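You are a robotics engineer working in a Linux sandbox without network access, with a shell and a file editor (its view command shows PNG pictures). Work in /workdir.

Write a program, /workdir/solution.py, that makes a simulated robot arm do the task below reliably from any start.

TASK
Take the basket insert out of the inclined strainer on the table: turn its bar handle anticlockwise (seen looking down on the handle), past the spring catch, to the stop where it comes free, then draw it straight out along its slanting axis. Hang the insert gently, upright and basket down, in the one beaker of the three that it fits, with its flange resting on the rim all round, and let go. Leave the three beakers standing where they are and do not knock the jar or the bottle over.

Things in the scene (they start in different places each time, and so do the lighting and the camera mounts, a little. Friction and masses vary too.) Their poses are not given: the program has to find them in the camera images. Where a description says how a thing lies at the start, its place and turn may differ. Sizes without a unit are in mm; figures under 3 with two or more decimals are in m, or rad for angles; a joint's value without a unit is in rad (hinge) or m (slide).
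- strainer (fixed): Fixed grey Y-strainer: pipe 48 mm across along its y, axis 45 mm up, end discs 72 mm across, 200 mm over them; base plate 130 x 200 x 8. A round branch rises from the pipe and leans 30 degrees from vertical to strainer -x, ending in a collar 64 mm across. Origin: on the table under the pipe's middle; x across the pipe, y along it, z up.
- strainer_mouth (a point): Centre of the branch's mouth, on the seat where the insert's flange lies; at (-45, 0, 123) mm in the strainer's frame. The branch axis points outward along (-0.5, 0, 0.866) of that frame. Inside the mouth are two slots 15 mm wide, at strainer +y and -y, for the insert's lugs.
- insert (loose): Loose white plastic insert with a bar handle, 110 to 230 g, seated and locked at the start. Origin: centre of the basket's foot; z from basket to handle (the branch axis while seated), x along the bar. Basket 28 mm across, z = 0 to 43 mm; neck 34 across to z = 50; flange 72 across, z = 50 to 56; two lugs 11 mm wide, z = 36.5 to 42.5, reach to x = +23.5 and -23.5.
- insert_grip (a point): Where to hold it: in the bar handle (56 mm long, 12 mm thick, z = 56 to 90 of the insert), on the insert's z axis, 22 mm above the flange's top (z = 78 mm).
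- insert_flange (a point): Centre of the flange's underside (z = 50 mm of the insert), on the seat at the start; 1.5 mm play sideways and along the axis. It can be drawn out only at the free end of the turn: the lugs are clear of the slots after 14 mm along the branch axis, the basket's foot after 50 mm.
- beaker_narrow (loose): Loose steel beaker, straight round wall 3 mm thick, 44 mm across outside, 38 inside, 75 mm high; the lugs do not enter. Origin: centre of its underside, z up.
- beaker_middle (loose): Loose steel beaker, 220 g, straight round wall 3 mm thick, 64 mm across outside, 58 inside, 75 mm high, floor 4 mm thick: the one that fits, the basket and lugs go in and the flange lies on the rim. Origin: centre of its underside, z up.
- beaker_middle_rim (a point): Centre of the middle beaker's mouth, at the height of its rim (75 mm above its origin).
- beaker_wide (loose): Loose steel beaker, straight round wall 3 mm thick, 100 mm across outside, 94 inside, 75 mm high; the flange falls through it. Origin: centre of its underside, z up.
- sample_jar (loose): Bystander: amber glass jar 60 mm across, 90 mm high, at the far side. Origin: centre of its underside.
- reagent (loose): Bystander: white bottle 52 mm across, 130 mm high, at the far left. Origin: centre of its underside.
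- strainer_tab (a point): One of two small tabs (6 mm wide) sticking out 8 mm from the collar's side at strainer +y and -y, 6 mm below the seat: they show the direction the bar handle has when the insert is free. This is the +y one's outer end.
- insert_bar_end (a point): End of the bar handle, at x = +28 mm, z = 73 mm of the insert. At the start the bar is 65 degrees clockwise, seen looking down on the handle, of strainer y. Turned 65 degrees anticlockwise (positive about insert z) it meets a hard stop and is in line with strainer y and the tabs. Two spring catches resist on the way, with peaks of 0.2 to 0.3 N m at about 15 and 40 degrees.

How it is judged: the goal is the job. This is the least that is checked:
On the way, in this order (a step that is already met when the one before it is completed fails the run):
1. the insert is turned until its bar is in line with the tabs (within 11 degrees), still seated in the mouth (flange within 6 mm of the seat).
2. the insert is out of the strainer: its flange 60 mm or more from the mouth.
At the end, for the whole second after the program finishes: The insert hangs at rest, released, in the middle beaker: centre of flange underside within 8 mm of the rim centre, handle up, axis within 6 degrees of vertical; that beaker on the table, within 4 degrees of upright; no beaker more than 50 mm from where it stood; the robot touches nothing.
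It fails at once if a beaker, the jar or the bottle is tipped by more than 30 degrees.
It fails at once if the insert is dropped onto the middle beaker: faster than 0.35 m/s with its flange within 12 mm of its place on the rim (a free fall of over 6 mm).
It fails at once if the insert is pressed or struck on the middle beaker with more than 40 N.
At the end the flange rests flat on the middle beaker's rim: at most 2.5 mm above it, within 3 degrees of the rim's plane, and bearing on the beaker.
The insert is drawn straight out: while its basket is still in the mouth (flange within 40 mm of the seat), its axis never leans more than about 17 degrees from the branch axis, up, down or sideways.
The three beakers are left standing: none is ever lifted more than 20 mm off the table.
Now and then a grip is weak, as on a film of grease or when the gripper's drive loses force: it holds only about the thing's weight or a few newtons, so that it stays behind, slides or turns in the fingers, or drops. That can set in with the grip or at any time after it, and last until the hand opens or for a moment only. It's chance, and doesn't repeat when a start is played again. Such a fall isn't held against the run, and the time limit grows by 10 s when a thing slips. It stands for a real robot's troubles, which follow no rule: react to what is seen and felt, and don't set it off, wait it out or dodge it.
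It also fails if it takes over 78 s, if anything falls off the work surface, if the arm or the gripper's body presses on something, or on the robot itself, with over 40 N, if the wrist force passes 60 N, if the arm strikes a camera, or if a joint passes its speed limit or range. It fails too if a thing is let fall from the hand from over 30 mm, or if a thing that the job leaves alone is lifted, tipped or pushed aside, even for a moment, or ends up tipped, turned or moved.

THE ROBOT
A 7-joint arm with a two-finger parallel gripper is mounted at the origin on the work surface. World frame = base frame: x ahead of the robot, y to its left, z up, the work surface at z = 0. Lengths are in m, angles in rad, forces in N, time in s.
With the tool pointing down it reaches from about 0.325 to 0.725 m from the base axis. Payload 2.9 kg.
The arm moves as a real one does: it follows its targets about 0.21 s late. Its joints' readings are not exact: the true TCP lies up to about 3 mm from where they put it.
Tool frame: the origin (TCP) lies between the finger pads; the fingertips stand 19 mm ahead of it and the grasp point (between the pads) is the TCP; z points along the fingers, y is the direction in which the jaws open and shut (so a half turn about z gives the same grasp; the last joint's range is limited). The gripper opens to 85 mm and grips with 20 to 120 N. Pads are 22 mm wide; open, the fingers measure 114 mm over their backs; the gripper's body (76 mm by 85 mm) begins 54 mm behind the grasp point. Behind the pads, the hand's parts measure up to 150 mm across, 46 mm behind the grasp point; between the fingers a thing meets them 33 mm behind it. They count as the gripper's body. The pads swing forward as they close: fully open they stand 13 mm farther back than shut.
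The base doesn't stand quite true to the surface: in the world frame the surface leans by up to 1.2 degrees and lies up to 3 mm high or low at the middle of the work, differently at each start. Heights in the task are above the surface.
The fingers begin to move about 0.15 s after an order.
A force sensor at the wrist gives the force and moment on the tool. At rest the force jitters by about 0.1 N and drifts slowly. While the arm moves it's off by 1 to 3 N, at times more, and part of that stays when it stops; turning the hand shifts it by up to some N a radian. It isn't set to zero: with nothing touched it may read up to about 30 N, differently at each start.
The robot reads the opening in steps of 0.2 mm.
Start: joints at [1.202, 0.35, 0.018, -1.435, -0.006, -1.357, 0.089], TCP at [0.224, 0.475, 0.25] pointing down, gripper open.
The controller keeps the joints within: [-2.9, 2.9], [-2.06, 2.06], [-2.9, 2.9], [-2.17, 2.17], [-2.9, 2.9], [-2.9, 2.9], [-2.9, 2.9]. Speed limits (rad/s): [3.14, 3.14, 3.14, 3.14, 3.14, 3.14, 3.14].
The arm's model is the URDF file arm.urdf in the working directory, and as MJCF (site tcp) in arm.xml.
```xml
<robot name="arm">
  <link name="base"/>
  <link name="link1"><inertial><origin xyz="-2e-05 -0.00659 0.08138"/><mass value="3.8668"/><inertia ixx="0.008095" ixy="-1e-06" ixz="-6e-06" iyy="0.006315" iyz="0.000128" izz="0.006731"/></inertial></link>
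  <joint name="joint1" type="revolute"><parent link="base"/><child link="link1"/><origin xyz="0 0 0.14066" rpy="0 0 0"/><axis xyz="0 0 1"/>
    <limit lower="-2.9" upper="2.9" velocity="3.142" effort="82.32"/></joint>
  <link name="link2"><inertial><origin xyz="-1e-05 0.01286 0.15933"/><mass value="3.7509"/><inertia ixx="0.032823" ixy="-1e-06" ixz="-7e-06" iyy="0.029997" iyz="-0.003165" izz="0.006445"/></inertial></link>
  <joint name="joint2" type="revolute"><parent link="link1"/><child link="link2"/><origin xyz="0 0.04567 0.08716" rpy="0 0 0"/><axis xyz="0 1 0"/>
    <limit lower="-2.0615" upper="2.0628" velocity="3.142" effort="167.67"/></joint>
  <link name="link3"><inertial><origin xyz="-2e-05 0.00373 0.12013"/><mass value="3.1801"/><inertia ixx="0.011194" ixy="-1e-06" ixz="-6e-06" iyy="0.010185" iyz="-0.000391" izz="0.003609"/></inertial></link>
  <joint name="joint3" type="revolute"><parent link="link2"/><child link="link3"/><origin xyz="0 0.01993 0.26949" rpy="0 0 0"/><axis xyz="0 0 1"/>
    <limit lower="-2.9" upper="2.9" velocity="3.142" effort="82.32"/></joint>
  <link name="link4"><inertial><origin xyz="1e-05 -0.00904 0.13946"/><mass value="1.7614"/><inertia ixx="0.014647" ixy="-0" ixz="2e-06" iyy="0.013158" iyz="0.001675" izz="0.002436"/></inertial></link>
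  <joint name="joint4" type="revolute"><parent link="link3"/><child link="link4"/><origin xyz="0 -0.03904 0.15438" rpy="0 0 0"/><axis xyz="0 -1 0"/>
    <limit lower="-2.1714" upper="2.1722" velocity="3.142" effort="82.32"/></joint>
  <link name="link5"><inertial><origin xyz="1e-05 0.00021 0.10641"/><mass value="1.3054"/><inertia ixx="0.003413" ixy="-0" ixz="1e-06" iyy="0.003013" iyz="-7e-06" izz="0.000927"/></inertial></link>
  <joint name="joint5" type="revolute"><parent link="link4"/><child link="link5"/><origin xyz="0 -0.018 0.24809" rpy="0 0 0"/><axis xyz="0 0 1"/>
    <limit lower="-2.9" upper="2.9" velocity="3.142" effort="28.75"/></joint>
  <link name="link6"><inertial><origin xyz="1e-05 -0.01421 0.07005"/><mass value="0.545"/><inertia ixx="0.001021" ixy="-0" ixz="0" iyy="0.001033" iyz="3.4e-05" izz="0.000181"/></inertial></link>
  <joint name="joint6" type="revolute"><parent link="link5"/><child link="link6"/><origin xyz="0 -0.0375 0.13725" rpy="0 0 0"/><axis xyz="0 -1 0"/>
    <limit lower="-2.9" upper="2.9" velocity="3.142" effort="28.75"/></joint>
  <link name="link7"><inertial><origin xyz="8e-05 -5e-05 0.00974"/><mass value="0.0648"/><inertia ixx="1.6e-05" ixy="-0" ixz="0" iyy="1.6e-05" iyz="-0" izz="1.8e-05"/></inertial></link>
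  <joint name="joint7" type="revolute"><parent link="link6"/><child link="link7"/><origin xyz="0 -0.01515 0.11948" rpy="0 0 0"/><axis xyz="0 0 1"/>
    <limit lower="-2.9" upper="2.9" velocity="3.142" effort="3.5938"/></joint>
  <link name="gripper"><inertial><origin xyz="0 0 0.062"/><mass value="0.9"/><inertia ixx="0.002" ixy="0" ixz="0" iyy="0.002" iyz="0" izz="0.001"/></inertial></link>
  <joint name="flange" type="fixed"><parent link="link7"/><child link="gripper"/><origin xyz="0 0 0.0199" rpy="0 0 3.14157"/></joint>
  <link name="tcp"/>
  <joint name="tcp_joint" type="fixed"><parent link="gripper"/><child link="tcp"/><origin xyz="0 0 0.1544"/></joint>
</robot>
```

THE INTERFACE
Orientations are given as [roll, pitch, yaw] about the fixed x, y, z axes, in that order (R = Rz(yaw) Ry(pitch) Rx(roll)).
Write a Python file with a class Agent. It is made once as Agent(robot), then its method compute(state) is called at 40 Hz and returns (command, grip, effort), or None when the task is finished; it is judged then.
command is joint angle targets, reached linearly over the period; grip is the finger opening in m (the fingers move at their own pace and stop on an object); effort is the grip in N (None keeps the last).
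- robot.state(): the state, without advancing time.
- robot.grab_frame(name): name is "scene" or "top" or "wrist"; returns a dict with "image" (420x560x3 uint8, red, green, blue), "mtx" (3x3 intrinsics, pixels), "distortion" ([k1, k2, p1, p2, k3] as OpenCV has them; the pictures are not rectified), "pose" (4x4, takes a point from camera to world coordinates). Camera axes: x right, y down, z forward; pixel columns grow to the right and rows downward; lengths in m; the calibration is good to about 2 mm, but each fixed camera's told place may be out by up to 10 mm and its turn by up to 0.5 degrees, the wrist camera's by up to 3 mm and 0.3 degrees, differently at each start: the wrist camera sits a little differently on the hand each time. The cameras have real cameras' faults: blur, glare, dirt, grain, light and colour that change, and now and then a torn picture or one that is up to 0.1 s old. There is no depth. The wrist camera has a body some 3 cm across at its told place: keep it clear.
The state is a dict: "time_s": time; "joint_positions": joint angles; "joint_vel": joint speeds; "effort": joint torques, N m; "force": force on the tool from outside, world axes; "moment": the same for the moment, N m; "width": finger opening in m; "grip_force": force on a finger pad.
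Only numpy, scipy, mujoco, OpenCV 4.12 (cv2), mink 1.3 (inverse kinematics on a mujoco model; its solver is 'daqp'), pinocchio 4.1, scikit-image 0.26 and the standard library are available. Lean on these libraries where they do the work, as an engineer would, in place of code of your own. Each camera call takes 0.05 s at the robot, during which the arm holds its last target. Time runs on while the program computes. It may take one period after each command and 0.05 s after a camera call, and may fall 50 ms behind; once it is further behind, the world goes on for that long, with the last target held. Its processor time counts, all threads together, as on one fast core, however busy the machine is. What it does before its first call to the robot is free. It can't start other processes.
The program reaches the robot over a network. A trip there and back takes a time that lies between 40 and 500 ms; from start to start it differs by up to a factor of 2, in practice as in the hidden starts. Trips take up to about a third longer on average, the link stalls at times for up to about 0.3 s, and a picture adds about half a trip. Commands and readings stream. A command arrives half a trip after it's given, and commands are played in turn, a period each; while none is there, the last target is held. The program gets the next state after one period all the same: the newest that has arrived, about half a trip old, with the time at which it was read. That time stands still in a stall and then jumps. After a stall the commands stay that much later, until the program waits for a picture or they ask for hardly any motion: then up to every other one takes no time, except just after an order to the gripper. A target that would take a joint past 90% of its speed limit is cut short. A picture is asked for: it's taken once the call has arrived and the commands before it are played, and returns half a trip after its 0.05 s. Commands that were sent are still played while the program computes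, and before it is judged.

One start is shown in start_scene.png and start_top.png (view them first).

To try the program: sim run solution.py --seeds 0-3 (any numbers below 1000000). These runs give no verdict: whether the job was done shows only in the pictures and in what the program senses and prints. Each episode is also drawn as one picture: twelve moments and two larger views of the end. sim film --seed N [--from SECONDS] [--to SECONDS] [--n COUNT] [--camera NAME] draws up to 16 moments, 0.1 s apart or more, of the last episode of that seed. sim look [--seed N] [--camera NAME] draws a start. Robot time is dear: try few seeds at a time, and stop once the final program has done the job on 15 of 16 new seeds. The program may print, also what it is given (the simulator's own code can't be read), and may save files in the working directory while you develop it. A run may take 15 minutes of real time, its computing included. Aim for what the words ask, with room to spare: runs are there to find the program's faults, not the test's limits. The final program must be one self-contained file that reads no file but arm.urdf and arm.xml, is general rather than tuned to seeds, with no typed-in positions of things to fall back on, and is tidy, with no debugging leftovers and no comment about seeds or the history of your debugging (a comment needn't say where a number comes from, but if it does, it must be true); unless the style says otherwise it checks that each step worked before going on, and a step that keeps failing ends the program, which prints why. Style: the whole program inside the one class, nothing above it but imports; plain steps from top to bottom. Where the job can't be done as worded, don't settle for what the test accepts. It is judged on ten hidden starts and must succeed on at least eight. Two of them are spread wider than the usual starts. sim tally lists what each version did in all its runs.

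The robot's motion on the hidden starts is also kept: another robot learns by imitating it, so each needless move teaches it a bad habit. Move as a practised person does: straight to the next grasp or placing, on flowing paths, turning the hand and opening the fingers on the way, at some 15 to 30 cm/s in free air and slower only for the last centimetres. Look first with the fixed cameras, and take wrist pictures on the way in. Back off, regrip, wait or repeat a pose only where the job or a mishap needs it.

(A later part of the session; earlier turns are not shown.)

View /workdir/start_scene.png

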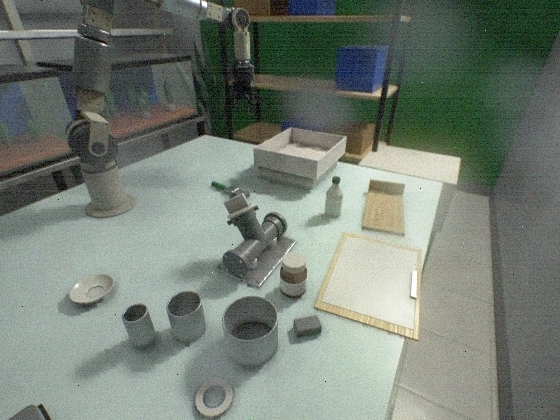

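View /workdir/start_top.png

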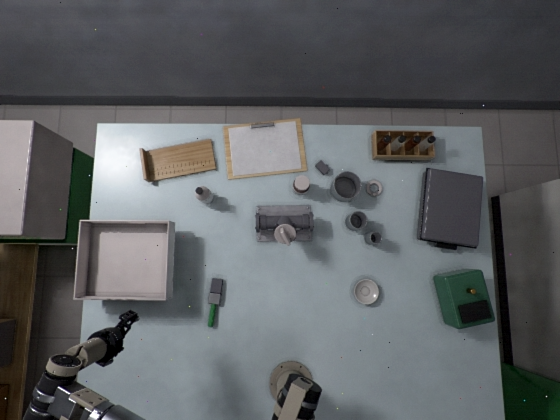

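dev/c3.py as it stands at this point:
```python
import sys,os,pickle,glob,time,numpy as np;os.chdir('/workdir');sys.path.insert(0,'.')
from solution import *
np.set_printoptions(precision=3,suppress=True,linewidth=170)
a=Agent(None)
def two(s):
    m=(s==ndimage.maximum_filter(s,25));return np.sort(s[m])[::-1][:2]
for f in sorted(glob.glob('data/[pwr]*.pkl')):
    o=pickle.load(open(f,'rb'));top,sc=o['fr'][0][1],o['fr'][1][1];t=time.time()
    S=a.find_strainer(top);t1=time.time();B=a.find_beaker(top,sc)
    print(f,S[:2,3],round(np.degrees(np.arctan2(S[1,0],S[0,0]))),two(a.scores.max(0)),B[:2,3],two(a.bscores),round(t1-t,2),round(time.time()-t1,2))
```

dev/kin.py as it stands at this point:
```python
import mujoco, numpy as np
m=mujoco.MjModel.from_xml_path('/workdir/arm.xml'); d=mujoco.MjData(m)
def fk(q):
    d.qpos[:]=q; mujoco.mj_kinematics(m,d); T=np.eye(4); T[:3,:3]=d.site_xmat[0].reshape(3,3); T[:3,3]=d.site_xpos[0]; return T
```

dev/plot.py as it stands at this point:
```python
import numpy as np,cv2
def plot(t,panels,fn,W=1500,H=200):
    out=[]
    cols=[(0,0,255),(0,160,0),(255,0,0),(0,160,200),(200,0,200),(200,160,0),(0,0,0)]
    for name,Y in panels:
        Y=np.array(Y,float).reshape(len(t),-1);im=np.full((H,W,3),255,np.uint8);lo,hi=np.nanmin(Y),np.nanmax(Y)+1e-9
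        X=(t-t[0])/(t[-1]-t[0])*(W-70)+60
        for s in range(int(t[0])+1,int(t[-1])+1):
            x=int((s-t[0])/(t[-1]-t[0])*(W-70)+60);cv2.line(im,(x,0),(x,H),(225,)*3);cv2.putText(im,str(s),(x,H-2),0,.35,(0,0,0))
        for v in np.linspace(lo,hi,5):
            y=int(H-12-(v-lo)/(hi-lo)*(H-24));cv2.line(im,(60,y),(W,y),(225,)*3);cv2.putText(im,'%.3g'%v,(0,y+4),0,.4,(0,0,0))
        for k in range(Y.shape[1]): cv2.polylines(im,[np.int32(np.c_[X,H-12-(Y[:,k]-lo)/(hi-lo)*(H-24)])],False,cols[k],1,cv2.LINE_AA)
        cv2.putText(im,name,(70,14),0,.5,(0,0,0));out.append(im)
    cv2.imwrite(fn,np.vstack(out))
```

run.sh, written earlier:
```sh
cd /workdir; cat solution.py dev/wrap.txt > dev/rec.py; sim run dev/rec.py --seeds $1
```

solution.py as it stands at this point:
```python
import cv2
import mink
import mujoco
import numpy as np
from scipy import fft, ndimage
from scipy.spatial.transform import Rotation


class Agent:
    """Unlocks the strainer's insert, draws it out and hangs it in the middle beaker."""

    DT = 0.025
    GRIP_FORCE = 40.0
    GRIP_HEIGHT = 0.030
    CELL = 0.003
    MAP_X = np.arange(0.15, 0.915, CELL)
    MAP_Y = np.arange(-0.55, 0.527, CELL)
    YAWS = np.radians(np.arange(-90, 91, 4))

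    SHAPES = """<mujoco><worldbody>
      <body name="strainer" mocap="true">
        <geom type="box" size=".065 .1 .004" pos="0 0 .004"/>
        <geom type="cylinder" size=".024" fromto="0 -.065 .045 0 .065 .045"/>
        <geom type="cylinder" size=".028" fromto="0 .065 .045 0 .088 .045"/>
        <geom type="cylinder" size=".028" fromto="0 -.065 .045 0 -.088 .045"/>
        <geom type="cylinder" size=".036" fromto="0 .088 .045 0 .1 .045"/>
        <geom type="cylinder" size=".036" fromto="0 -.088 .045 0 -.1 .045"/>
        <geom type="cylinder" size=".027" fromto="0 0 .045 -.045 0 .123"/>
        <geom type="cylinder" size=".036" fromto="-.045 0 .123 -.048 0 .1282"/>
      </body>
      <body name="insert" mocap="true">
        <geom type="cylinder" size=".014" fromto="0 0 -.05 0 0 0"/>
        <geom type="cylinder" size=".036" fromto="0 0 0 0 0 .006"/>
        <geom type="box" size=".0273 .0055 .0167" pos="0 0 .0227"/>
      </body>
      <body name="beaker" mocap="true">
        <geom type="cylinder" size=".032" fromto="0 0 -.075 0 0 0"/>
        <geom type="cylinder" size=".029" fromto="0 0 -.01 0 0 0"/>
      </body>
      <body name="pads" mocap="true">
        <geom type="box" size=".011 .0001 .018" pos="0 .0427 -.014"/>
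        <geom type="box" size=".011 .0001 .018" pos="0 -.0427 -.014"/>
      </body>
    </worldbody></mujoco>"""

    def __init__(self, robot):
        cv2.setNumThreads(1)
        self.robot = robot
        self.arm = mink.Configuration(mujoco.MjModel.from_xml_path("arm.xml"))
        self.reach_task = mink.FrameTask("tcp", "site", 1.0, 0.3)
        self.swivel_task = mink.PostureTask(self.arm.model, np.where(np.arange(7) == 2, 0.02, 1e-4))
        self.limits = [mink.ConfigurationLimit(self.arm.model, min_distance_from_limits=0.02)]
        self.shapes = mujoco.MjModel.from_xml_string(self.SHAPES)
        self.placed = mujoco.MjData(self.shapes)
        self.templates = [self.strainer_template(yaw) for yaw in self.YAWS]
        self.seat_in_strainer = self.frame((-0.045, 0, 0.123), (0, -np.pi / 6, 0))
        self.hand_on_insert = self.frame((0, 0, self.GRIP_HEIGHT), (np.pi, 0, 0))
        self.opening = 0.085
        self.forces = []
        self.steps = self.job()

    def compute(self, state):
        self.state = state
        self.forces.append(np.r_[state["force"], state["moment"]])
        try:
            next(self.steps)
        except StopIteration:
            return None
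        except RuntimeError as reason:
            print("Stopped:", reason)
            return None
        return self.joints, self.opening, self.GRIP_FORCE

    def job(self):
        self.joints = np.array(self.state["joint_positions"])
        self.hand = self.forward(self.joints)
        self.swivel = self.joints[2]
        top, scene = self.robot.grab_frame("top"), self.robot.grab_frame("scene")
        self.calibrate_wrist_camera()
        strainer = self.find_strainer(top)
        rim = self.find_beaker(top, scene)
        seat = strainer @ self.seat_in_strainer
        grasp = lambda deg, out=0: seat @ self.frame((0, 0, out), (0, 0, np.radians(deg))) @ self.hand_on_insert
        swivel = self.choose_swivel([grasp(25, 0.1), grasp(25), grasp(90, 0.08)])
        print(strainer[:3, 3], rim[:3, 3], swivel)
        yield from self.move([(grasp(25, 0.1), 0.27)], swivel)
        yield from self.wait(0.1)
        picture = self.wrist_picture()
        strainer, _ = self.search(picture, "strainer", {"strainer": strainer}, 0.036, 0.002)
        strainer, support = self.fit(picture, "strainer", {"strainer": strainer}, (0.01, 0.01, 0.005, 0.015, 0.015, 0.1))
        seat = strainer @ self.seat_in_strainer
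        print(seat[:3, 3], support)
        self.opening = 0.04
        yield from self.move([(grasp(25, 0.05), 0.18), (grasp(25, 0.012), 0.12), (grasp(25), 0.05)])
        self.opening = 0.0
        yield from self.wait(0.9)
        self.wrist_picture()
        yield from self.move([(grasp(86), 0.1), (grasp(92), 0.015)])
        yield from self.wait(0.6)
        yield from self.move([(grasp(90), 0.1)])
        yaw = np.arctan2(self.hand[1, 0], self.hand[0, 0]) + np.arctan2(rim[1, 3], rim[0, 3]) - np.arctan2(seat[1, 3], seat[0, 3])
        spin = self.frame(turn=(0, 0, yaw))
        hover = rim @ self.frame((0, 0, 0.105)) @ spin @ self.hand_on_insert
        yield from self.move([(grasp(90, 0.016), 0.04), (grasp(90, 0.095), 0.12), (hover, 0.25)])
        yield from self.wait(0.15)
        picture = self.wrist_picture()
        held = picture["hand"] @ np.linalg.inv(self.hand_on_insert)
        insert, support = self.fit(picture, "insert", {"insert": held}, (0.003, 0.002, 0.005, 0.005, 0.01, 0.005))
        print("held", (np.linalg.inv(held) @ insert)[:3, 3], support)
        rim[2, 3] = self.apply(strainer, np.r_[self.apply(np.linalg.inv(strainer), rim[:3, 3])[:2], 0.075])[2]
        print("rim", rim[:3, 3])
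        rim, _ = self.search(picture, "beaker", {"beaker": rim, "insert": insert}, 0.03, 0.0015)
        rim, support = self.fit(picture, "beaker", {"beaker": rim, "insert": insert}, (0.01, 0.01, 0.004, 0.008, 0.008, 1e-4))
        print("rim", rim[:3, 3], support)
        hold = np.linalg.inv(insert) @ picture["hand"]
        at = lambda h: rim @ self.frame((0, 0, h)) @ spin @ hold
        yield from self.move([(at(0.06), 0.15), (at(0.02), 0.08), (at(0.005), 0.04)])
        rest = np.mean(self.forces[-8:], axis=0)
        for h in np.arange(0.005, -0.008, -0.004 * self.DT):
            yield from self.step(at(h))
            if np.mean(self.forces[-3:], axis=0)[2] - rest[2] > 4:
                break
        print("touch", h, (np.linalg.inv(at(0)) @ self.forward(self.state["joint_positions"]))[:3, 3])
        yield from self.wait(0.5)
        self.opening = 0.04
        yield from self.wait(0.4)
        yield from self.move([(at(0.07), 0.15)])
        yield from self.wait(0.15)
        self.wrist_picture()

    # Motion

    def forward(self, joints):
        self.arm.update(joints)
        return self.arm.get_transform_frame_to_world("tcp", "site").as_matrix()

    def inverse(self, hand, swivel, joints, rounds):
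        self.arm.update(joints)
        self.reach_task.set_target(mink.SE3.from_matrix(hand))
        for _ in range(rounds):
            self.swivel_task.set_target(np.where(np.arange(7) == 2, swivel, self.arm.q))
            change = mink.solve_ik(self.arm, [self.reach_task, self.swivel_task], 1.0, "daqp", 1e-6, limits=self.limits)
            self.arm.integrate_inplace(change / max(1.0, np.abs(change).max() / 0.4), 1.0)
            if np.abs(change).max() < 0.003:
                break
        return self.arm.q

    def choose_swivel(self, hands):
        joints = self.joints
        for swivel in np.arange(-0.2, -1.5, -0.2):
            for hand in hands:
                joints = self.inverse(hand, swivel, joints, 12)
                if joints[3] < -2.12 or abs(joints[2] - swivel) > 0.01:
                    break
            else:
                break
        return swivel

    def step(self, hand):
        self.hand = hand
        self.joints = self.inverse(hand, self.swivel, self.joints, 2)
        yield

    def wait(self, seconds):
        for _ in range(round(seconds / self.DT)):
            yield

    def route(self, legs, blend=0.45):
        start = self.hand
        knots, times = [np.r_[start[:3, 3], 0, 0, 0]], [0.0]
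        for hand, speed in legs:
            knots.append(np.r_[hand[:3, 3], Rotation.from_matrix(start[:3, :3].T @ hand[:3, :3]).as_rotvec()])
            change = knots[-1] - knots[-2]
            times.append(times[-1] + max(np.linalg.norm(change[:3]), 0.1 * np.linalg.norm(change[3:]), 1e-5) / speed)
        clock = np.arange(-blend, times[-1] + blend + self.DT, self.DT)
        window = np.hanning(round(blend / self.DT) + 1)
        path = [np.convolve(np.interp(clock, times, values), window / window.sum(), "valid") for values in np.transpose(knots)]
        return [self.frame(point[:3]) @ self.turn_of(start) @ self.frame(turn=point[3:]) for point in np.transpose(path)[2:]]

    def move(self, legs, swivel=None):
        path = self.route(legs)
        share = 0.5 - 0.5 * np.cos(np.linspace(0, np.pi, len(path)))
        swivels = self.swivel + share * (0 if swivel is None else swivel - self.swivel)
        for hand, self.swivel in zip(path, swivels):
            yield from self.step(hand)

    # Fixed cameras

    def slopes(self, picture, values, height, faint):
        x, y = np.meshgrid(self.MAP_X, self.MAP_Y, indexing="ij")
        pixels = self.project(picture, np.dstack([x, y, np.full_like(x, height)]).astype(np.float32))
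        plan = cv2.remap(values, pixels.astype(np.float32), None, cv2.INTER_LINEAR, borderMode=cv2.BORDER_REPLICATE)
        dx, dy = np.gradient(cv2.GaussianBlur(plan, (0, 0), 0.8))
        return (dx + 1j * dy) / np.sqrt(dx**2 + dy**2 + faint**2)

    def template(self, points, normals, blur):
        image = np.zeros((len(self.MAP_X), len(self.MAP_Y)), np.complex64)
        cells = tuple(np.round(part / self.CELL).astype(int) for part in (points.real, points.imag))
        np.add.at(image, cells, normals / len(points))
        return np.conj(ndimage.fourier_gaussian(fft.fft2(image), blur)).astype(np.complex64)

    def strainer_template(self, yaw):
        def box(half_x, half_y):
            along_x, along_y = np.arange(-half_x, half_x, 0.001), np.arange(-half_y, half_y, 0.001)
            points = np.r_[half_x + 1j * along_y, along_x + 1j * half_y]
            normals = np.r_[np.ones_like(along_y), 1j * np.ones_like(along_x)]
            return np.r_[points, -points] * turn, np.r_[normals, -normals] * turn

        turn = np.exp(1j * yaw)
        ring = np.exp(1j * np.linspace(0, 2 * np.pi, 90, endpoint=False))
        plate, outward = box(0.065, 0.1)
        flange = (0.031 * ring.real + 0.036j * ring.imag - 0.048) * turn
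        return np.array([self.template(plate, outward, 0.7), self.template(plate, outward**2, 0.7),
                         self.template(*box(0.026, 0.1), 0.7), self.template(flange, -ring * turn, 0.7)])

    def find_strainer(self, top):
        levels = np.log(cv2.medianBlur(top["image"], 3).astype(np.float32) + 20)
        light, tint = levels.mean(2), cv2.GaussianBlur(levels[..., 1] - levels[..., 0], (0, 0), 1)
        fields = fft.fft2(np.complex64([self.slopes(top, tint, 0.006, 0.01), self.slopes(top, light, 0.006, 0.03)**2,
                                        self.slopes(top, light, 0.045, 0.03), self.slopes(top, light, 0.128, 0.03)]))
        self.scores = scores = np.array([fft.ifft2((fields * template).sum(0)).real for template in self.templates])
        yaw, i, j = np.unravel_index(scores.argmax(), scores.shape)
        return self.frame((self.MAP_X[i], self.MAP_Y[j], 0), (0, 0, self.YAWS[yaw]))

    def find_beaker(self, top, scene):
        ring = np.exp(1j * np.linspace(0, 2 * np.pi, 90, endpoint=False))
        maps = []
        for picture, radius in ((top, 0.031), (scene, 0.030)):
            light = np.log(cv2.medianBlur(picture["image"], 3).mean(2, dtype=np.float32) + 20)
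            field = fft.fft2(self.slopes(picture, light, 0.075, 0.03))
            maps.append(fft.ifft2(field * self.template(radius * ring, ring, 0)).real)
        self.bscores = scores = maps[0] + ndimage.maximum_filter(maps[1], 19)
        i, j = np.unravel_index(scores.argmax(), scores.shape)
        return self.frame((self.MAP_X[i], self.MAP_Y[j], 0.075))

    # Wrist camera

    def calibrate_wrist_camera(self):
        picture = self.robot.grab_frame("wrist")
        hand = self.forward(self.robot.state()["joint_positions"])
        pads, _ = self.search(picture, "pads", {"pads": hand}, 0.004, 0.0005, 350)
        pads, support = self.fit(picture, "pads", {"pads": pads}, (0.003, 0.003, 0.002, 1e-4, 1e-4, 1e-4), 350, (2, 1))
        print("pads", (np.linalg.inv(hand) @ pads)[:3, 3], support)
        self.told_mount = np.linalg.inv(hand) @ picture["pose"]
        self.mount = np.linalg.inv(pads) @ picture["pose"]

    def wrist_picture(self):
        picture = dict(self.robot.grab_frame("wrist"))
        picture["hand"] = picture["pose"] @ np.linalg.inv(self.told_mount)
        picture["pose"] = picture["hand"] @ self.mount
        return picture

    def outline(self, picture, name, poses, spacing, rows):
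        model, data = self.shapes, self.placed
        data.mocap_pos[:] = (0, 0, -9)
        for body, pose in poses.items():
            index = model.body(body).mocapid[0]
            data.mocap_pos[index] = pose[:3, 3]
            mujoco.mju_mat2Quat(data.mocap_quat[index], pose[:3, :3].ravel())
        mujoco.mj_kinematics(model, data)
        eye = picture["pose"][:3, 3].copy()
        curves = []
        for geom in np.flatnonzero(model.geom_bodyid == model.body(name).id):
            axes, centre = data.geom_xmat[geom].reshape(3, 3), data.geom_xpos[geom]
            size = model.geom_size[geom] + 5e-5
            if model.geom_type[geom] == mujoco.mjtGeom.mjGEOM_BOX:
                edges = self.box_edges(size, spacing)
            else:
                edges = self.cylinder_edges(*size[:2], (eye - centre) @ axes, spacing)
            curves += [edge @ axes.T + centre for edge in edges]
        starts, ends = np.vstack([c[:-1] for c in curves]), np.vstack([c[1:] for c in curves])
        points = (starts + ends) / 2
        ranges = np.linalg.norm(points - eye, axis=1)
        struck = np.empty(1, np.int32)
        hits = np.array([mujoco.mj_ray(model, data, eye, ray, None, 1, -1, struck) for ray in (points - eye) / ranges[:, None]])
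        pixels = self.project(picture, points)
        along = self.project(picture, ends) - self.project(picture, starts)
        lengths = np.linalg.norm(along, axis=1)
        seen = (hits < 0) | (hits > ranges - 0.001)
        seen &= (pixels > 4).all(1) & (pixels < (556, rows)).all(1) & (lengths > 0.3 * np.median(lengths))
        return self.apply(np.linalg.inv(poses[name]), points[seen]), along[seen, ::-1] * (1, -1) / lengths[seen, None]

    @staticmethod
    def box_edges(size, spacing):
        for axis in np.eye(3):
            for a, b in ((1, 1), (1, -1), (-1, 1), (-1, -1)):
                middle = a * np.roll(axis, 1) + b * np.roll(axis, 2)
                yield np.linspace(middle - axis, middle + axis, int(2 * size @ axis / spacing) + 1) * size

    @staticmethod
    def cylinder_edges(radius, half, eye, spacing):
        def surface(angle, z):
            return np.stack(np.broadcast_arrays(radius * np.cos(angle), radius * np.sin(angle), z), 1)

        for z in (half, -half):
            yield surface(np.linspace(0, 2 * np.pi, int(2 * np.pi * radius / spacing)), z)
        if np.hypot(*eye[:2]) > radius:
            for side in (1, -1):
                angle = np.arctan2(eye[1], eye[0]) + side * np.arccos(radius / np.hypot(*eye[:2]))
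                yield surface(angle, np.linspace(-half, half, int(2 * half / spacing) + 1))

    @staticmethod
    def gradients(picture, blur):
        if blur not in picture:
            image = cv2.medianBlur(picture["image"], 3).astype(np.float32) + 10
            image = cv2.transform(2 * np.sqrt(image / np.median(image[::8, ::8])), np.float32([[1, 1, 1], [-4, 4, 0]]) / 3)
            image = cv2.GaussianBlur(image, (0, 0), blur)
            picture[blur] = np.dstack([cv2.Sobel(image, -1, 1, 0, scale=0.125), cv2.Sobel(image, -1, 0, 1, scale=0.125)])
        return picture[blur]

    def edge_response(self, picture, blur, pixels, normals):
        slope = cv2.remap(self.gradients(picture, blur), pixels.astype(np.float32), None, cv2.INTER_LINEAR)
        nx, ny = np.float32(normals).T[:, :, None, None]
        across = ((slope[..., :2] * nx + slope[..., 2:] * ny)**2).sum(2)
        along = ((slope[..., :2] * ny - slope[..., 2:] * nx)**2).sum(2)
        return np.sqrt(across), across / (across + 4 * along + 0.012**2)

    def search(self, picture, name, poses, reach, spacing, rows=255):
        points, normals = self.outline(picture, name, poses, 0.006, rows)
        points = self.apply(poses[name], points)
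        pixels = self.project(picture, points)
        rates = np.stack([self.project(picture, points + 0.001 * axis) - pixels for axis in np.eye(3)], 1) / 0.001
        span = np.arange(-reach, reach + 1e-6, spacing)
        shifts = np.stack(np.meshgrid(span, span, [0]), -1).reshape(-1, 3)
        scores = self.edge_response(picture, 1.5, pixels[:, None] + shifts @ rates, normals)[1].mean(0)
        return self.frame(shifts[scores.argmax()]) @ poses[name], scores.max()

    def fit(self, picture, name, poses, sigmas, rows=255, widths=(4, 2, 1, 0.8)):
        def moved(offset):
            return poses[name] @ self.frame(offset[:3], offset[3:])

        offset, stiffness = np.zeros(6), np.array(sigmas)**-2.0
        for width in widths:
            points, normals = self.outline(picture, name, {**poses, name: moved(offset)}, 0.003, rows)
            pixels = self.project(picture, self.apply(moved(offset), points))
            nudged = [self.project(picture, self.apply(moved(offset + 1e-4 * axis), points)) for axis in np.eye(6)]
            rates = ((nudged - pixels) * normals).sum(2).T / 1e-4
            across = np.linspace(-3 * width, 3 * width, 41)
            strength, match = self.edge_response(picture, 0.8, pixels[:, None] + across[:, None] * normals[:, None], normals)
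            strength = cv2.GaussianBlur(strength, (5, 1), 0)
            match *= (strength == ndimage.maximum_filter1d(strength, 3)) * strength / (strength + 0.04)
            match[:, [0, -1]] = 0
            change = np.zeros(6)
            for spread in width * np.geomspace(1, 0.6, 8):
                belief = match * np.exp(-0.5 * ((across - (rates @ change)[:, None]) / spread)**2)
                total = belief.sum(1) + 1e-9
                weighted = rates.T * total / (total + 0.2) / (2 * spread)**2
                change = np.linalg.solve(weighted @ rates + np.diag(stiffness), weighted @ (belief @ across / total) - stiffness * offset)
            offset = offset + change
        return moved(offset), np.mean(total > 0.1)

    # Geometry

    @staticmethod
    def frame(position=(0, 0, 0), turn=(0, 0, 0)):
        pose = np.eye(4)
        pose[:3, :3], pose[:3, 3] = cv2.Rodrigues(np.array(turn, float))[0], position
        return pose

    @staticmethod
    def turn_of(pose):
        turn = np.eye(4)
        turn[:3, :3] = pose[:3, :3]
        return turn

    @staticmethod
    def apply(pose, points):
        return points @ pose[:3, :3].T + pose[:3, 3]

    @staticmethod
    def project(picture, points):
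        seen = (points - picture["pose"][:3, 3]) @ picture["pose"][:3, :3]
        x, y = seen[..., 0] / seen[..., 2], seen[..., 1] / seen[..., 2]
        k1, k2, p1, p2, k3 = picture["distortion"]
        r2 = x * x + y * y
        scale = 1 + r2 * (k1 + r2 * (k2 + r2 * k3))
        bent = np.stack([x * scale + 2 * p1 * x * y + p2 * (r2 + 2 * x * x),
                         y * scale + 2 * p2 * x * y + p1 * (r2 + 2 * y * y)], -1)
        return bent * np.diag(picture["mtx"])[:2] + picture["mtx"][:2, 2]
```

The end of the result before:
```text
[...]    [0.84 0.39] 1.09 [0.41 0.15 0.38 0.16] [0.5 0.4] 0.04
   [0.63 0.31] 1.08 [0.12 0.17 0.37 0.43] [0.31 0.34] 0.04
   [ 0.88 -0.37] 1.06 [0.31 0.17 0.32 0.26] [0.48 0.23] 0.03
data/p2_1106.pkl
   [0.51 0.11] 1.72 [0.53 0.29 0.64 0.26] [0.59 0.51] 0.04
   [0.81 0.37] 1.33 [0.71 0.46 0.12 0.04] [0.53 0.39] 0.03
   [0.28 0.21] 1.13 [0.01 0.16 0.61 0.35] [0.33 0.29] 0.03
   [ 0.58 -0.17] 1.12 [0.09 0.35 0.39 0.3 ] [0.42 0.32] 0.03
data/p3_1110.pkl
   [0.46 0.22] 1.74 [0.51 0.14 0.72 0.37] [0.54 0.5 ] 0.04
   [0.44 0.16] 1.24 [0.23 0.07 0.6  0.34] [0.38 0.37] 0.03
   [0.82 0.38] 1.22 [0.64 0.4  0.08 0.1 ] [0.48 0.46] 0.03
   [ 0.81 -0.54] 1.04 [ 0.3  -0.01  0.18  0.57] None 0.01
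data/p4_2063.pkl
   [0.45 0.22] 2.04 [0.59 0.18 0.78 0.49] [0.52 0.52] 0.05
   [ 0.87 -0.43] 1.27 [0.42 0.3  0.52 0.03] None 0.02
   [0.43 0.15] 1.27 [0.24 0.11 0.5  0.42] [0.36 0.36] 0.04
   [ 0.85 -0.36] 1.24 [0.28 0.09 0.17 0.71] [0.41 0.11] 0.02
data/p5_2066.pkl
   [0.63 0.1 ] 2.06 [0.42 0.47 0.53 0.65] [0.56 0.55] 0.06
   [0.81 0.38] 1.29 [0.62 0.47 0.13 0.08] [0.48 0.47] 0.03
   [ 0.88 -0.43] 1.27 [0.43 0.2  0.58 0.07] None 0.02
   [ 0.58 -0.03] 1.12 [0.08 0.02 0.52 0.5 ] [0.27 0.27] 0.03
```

```bash
cd /workdir; python - <<'E'
s=open('solution.py').read()
a=s.index('    def slopes(');b=s.index('    def template(')
s=s[:a]+'''    def plan_view(self, picture, values, height):
        x, y = np.meshgrid(self.MAP_X, self.MAP_Y, indexing="ij")
        pixels = self.project(picture, np.dstack([x, y, np.full_like(x, height)])).astype(np.float32)
        return cv2.GaussianBlur(cv2.remap(values, pixels, None, cv2.INTER_LINEAR, borderMode=cv2.BORDER_REPLICATE), (0, 0), 0.8)

    def slopes(self, picture, values, height, faint):
        dx, dy = np.gradient(self.plan_view(picture, values, height))
        return (dx + 1j * dy) / np.sqrt(dx**2 + dy**2 + faint**2)

'''+s[b:]
a=s.index('        flange = (0.031');b=s.index('    def find_beaker')
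s=s[:a]+'''        flange = 0.031 * ring.real + 0.036j * ring.imag
        pipe = (np.linspace(-0.01, 0.02, 10)[:, None] + 1j * np.linspace(-0.095, 0.095, 64)).ravel()
        disc = (flange * np.linspace(0.2, 0.8, 7)[:, None]).ravel() - 0.048
        return np.array([self.template(plate, 0.7 * outward), self.template(plate, 0.7 * outward**2),
                         self.template(*box(0.026, 0.1)), self.template((flange - 0.048) * turn, -ring * turn),
                         self.template(disc * turn, 1) - self.template(pipe * turn, 1)])

    def find_strainer(self, top):
        levels = np.log(cv2.medianBlur(top["image"], 3).astype(np.float32) + 20)
        light, tint = levels.mean(2), cv2.GaussianBlur(levels[..., 1] - levels[..., 0], (0, 0), 1)
        shade = self.plan_view(top, light, 0.09)
        fields = fft.fft2(np.complex64([self.slopes(top, tint, 0.006, 0.01), self.slopes(top, light, 0.006, 0.03)**2,
                                        self.slopes(top, light, 0.045, 0.03), self.slopes(top, light, 0.128, 0.03),
                                        np.clip((shade - np.median(shade)) / 0.5, -1, 0)]))
        self.scores = scores = np.array([fft.ifft2((fields * template).sum(0)).real for template in self.templates])
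        yaw, i, j = np.unravel_index(scores.argmax(), scores.shape)
        return self.frame((self.MAP_X[i], self.MAP_Y[j], 0), (0, 0, self.YAWS[yaw]))

'''+s[b:]
s=s.replace("def template(self, points, normals, blur):","def template(self, points, normals, blur=0.7):")
open('solution.py','w').write(s)
E
OMP_NUM_THREADS=1 python dev/c3.py; bash dev/run.sh 0-1
```

```text
data/p0_1108.pkl [ 0.432 -0.235] 90 [1.759 1.746] [ 0.366 -0.229] [1.887 1.395] 0.31 0.05
data/p1_1107.pkl [0.555 0.074] 2 [2.358 1.766] [ 0.723 -0.094] [1.857 1.486] 0.29 0.06
data/p2_1106.pkl [0.507 0.116] -10 [1.932 1.674] [ 0.489 -0.076] [1.839 1.591] 0.27 0.05
data/p3_1110.pkl [0.462 0.221] -22 [2.075 1.862] [ 0.612 -0.199] [1.883 1.409] 0.27 0.05
data/p4_2063.pkl [0.45  0.221] -18 [2.412 1.931] [ 0.573 -0.196] [1.852 1.47 ] 0.25 0.06
data/p5_2066.pkl [0.633 0.101] -2 [2.14  1.768] [ 0.441 -0.199] [1.906 1.409] 0.26 0.05
data/w0.pkl [ 0.432 -0.235] 90 [1.759 1.746] [ 0.366 -0.229] [1.887 1.395] 0.26 0.05
data/w1.pkl [0.555 0.074] 2 [2.358 1.766] [ 0.723 -0.094] [1.857 1.486] 0.25 0.06
data/w3.pkl [0.507 0.116] -10 [1.932 1.674] [ 0.489 -0.076] [1.839 1.591] 0.25 0.05
seed 0: ran (19.46 s, 0.37 s of it while the program computed)
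  peaks (forces smoothed over 0.04 s; joint_speed as a share of its limit): {'wrist_N': 28.36, 'joint_speed': 0.42}
  printed:
    pads [-0.0001  0.0013 -0.0022] 0.6666666666666666
    [0.462 0.221 0.   ] [ 0.612 -0.199  0.075] -0.2
    [0.4074 0.2273 0.1245] 0.4830917874396135
    held [-0.0013  0.001  -0.0001] 0.46
    rim [ 0.612  -0.199   0.0711]
    rim [ 0.6106 -0.2006  0.0704] 0.34523809523809523
    touch 0.004599999999999999 [ 0.0012  0.0005 -0.0146]
    /workdir/data/r_3.64_6.97.pkl [(0.0, 0.49), (3.1, 0.14), (13.3, 0.05)]
seed 1: ran (22.02 s, 0.25 s of it while the program computed)
  peaks (forces smoothed over 0.04 s; joint_speed as a share of its limit): {'wrist_N': 2.9, 'joint_speed': 0.72}
  printed:
    pads [ 0.0001 -0.0025  0.0003] 0.63
    [ 0.432 -0.235  0.   ] [ 0.366 -0.229  0.075] -0.2
    [ 0.4308 -0.2855  0.1212] 0.10862619808306709
    held [-0.0009 -0.0001  0.0013] 0.03
    rim [ 0.366  -0.229   0.0727]
    rim [ 0.3722 -0.2436  0.0733] 0.6867469879518072
    touch -0.007900000000000032 [-0.0058 -0.0012  0.0079]
    /workdir/data/r_1.03_-6.66.pkl [(0.0, 0.44), (4.7, 0.16), (13.1, 0.07)]
seed 0 drawn, picture: /workdir/pics/film_11_0.png
seed 1 drawn, picture: /workdir/pics/film_11_1.png
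2 run
```

```bash
cd /workdir; cat > dev/show.py <<'E'
import pickle,sys,glob;from kin import *;from plot import *
from scipy.spatial.transform import Rotation as Ro
o=pickle.load(open(glob.glob('/workdir/data/r_%s*'%sys.argv[1])[0],'rb'));L=o['log']
if len(sys.argv)>2: L=[l for l in L if float(sys.argv[2])<l[0]['time_s']<float(sys.argv[3])]
t=np.array([l[0]['time_s'] for l in L]);T=np.array([fk(l[0]['joint_positions']) for l in L]);C=np.array([fk(l[1]) for l in L])
F=np.array([l[0]['force']-L[0][0]['force'] for l in L]);M=np.array([l[0]['moment']-L[0][0]['moment'] for l in L])
loc=lambda V:np.einsum('nji,nj->ni',T[:,:3,:3],V)
plot(t,[('pos',T[:,:3,3]-T[0,:3,3]),('cmd-pos tool mm',np.clip(loc(C[:,:3,3]-T[:,:3,3])*1e3,-6,6)),('q7',[(l[0]['joint_positions'][6],l[1][6]) for l in L]),('F tool',loc(F)),('M tool',loc(M)),('Mz, eff7',np.c_[loc(M)[:,2],[l[0]['effort'][6] for l in L]]),('w',[min(l[0]['width']*1e3,16) for l in L]),('gf',[l[0]['grip_force'] for l in L])],'/workdir/pics/t.png',H=170)
ims=[f[1]['image'] for f in o['fr'] if f[0]=='wrist'][1:];ims+=[ims[0]*0]*(-len(ims)%3)
cv2.imwrite('/workdir/pics/s.png',np.vstack([np.hstack(ims[i:i+3]) for i in range(0,len(ims),3)])[...,::-1])
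E
cd dev; python show.py 3.64 4 20
```

View /workdir/pics/t.png

View /workdir/pics/s.png

View /workdir/pics/film_11_0.png

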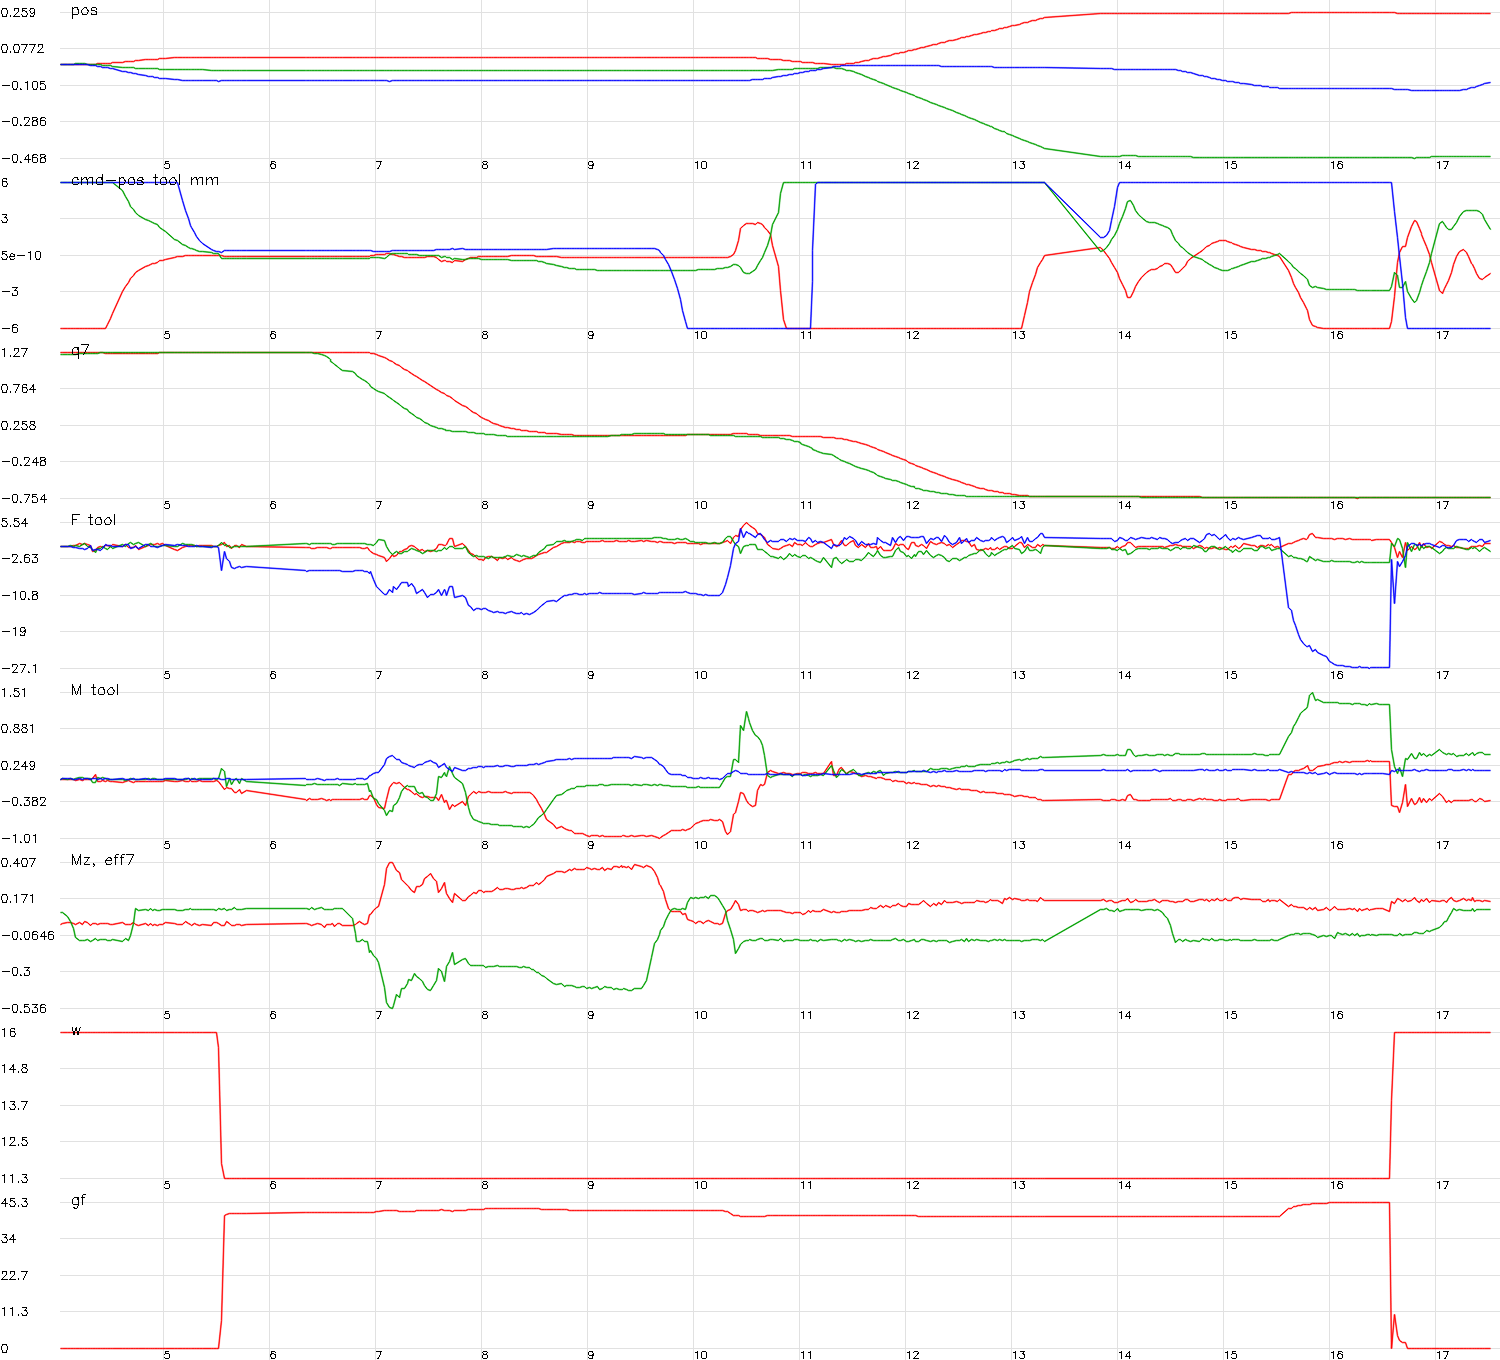

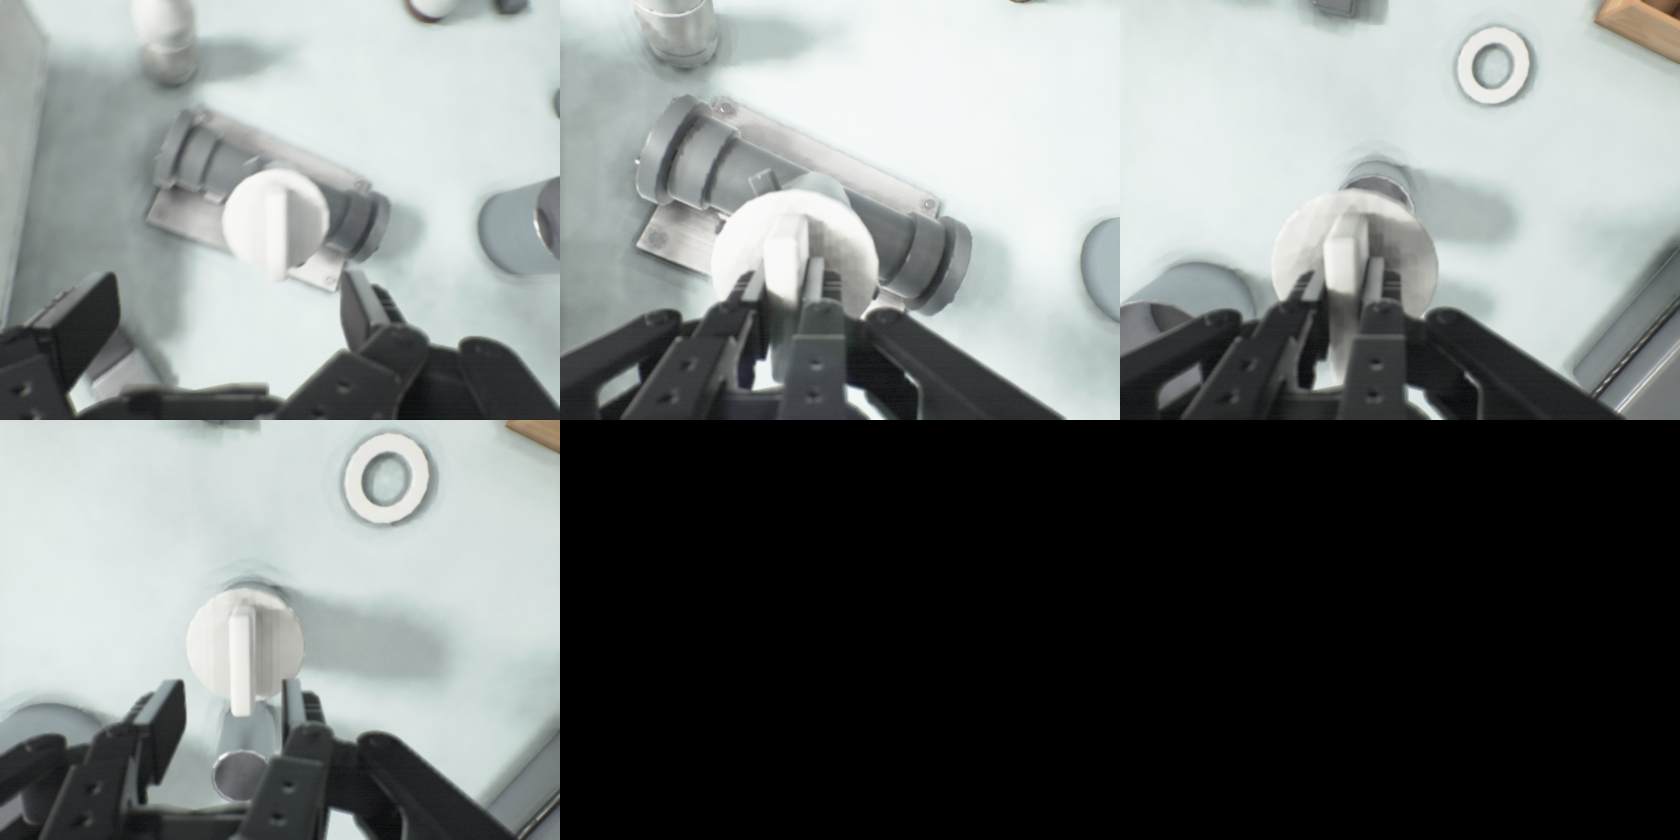

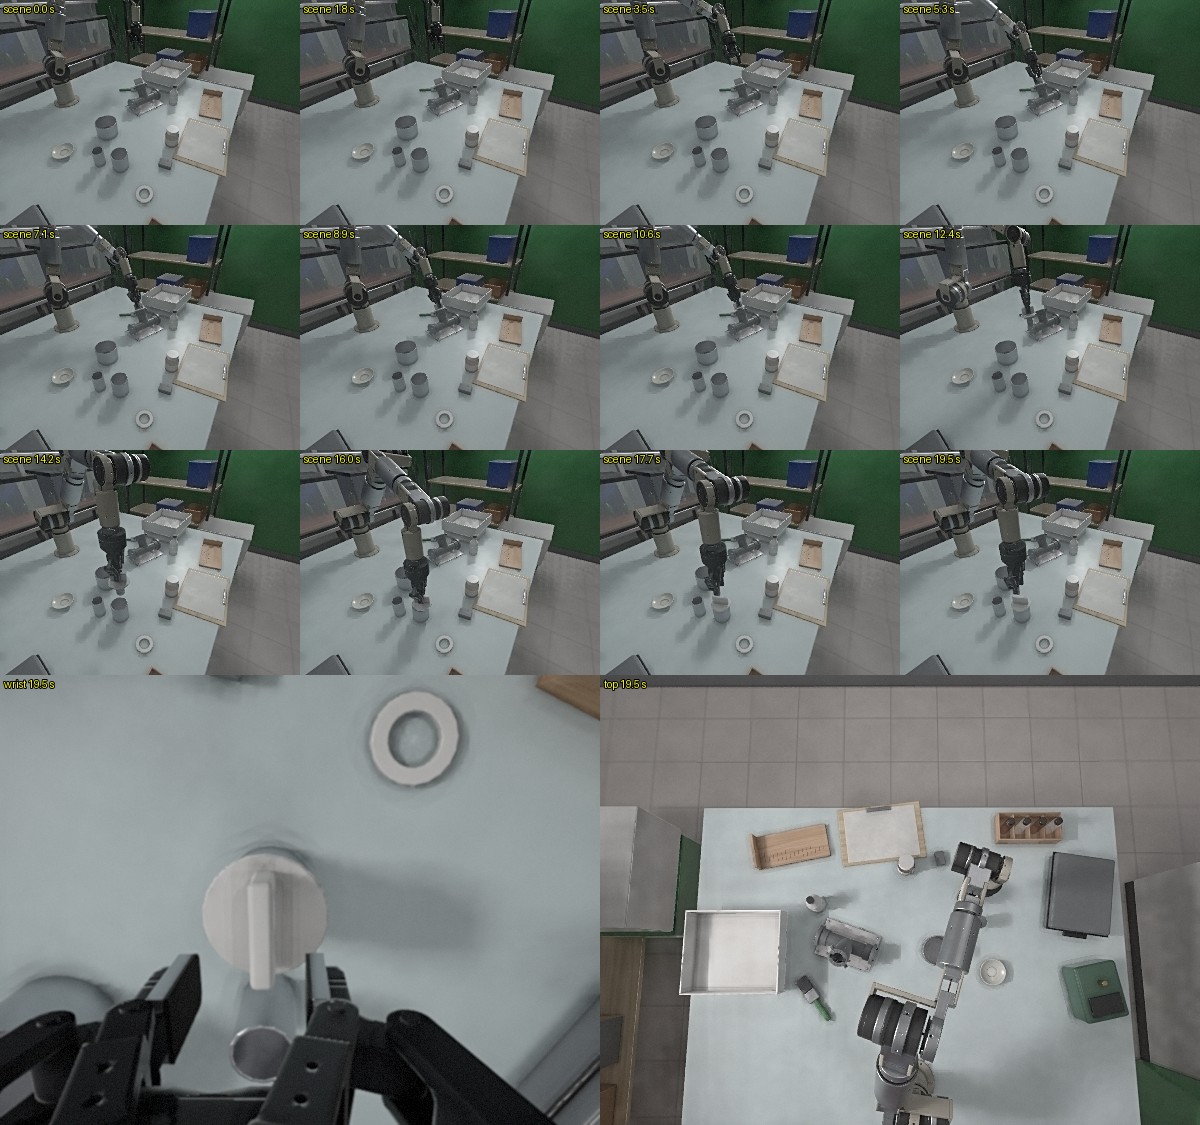

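```bash
cd /workdir; mkdir -p data/look; for s in $(seq 100 139); do p=$(sim look --seed $s --camera top | sed 's/picture: //'); mv $p data/look/top_$s.png; done; python - <<'E'
import cv2,numpy as np
l=[cv2.imread('data/look/top_%d.png'%s)[130:320,170:440] for s in range(100,136)]
cv2.imwrite('pics/t.png',np.vstack([np.hstack(l[i:i+6]) for i in range(0,36,6)]))
E
```

View /workdir/pics/t.png

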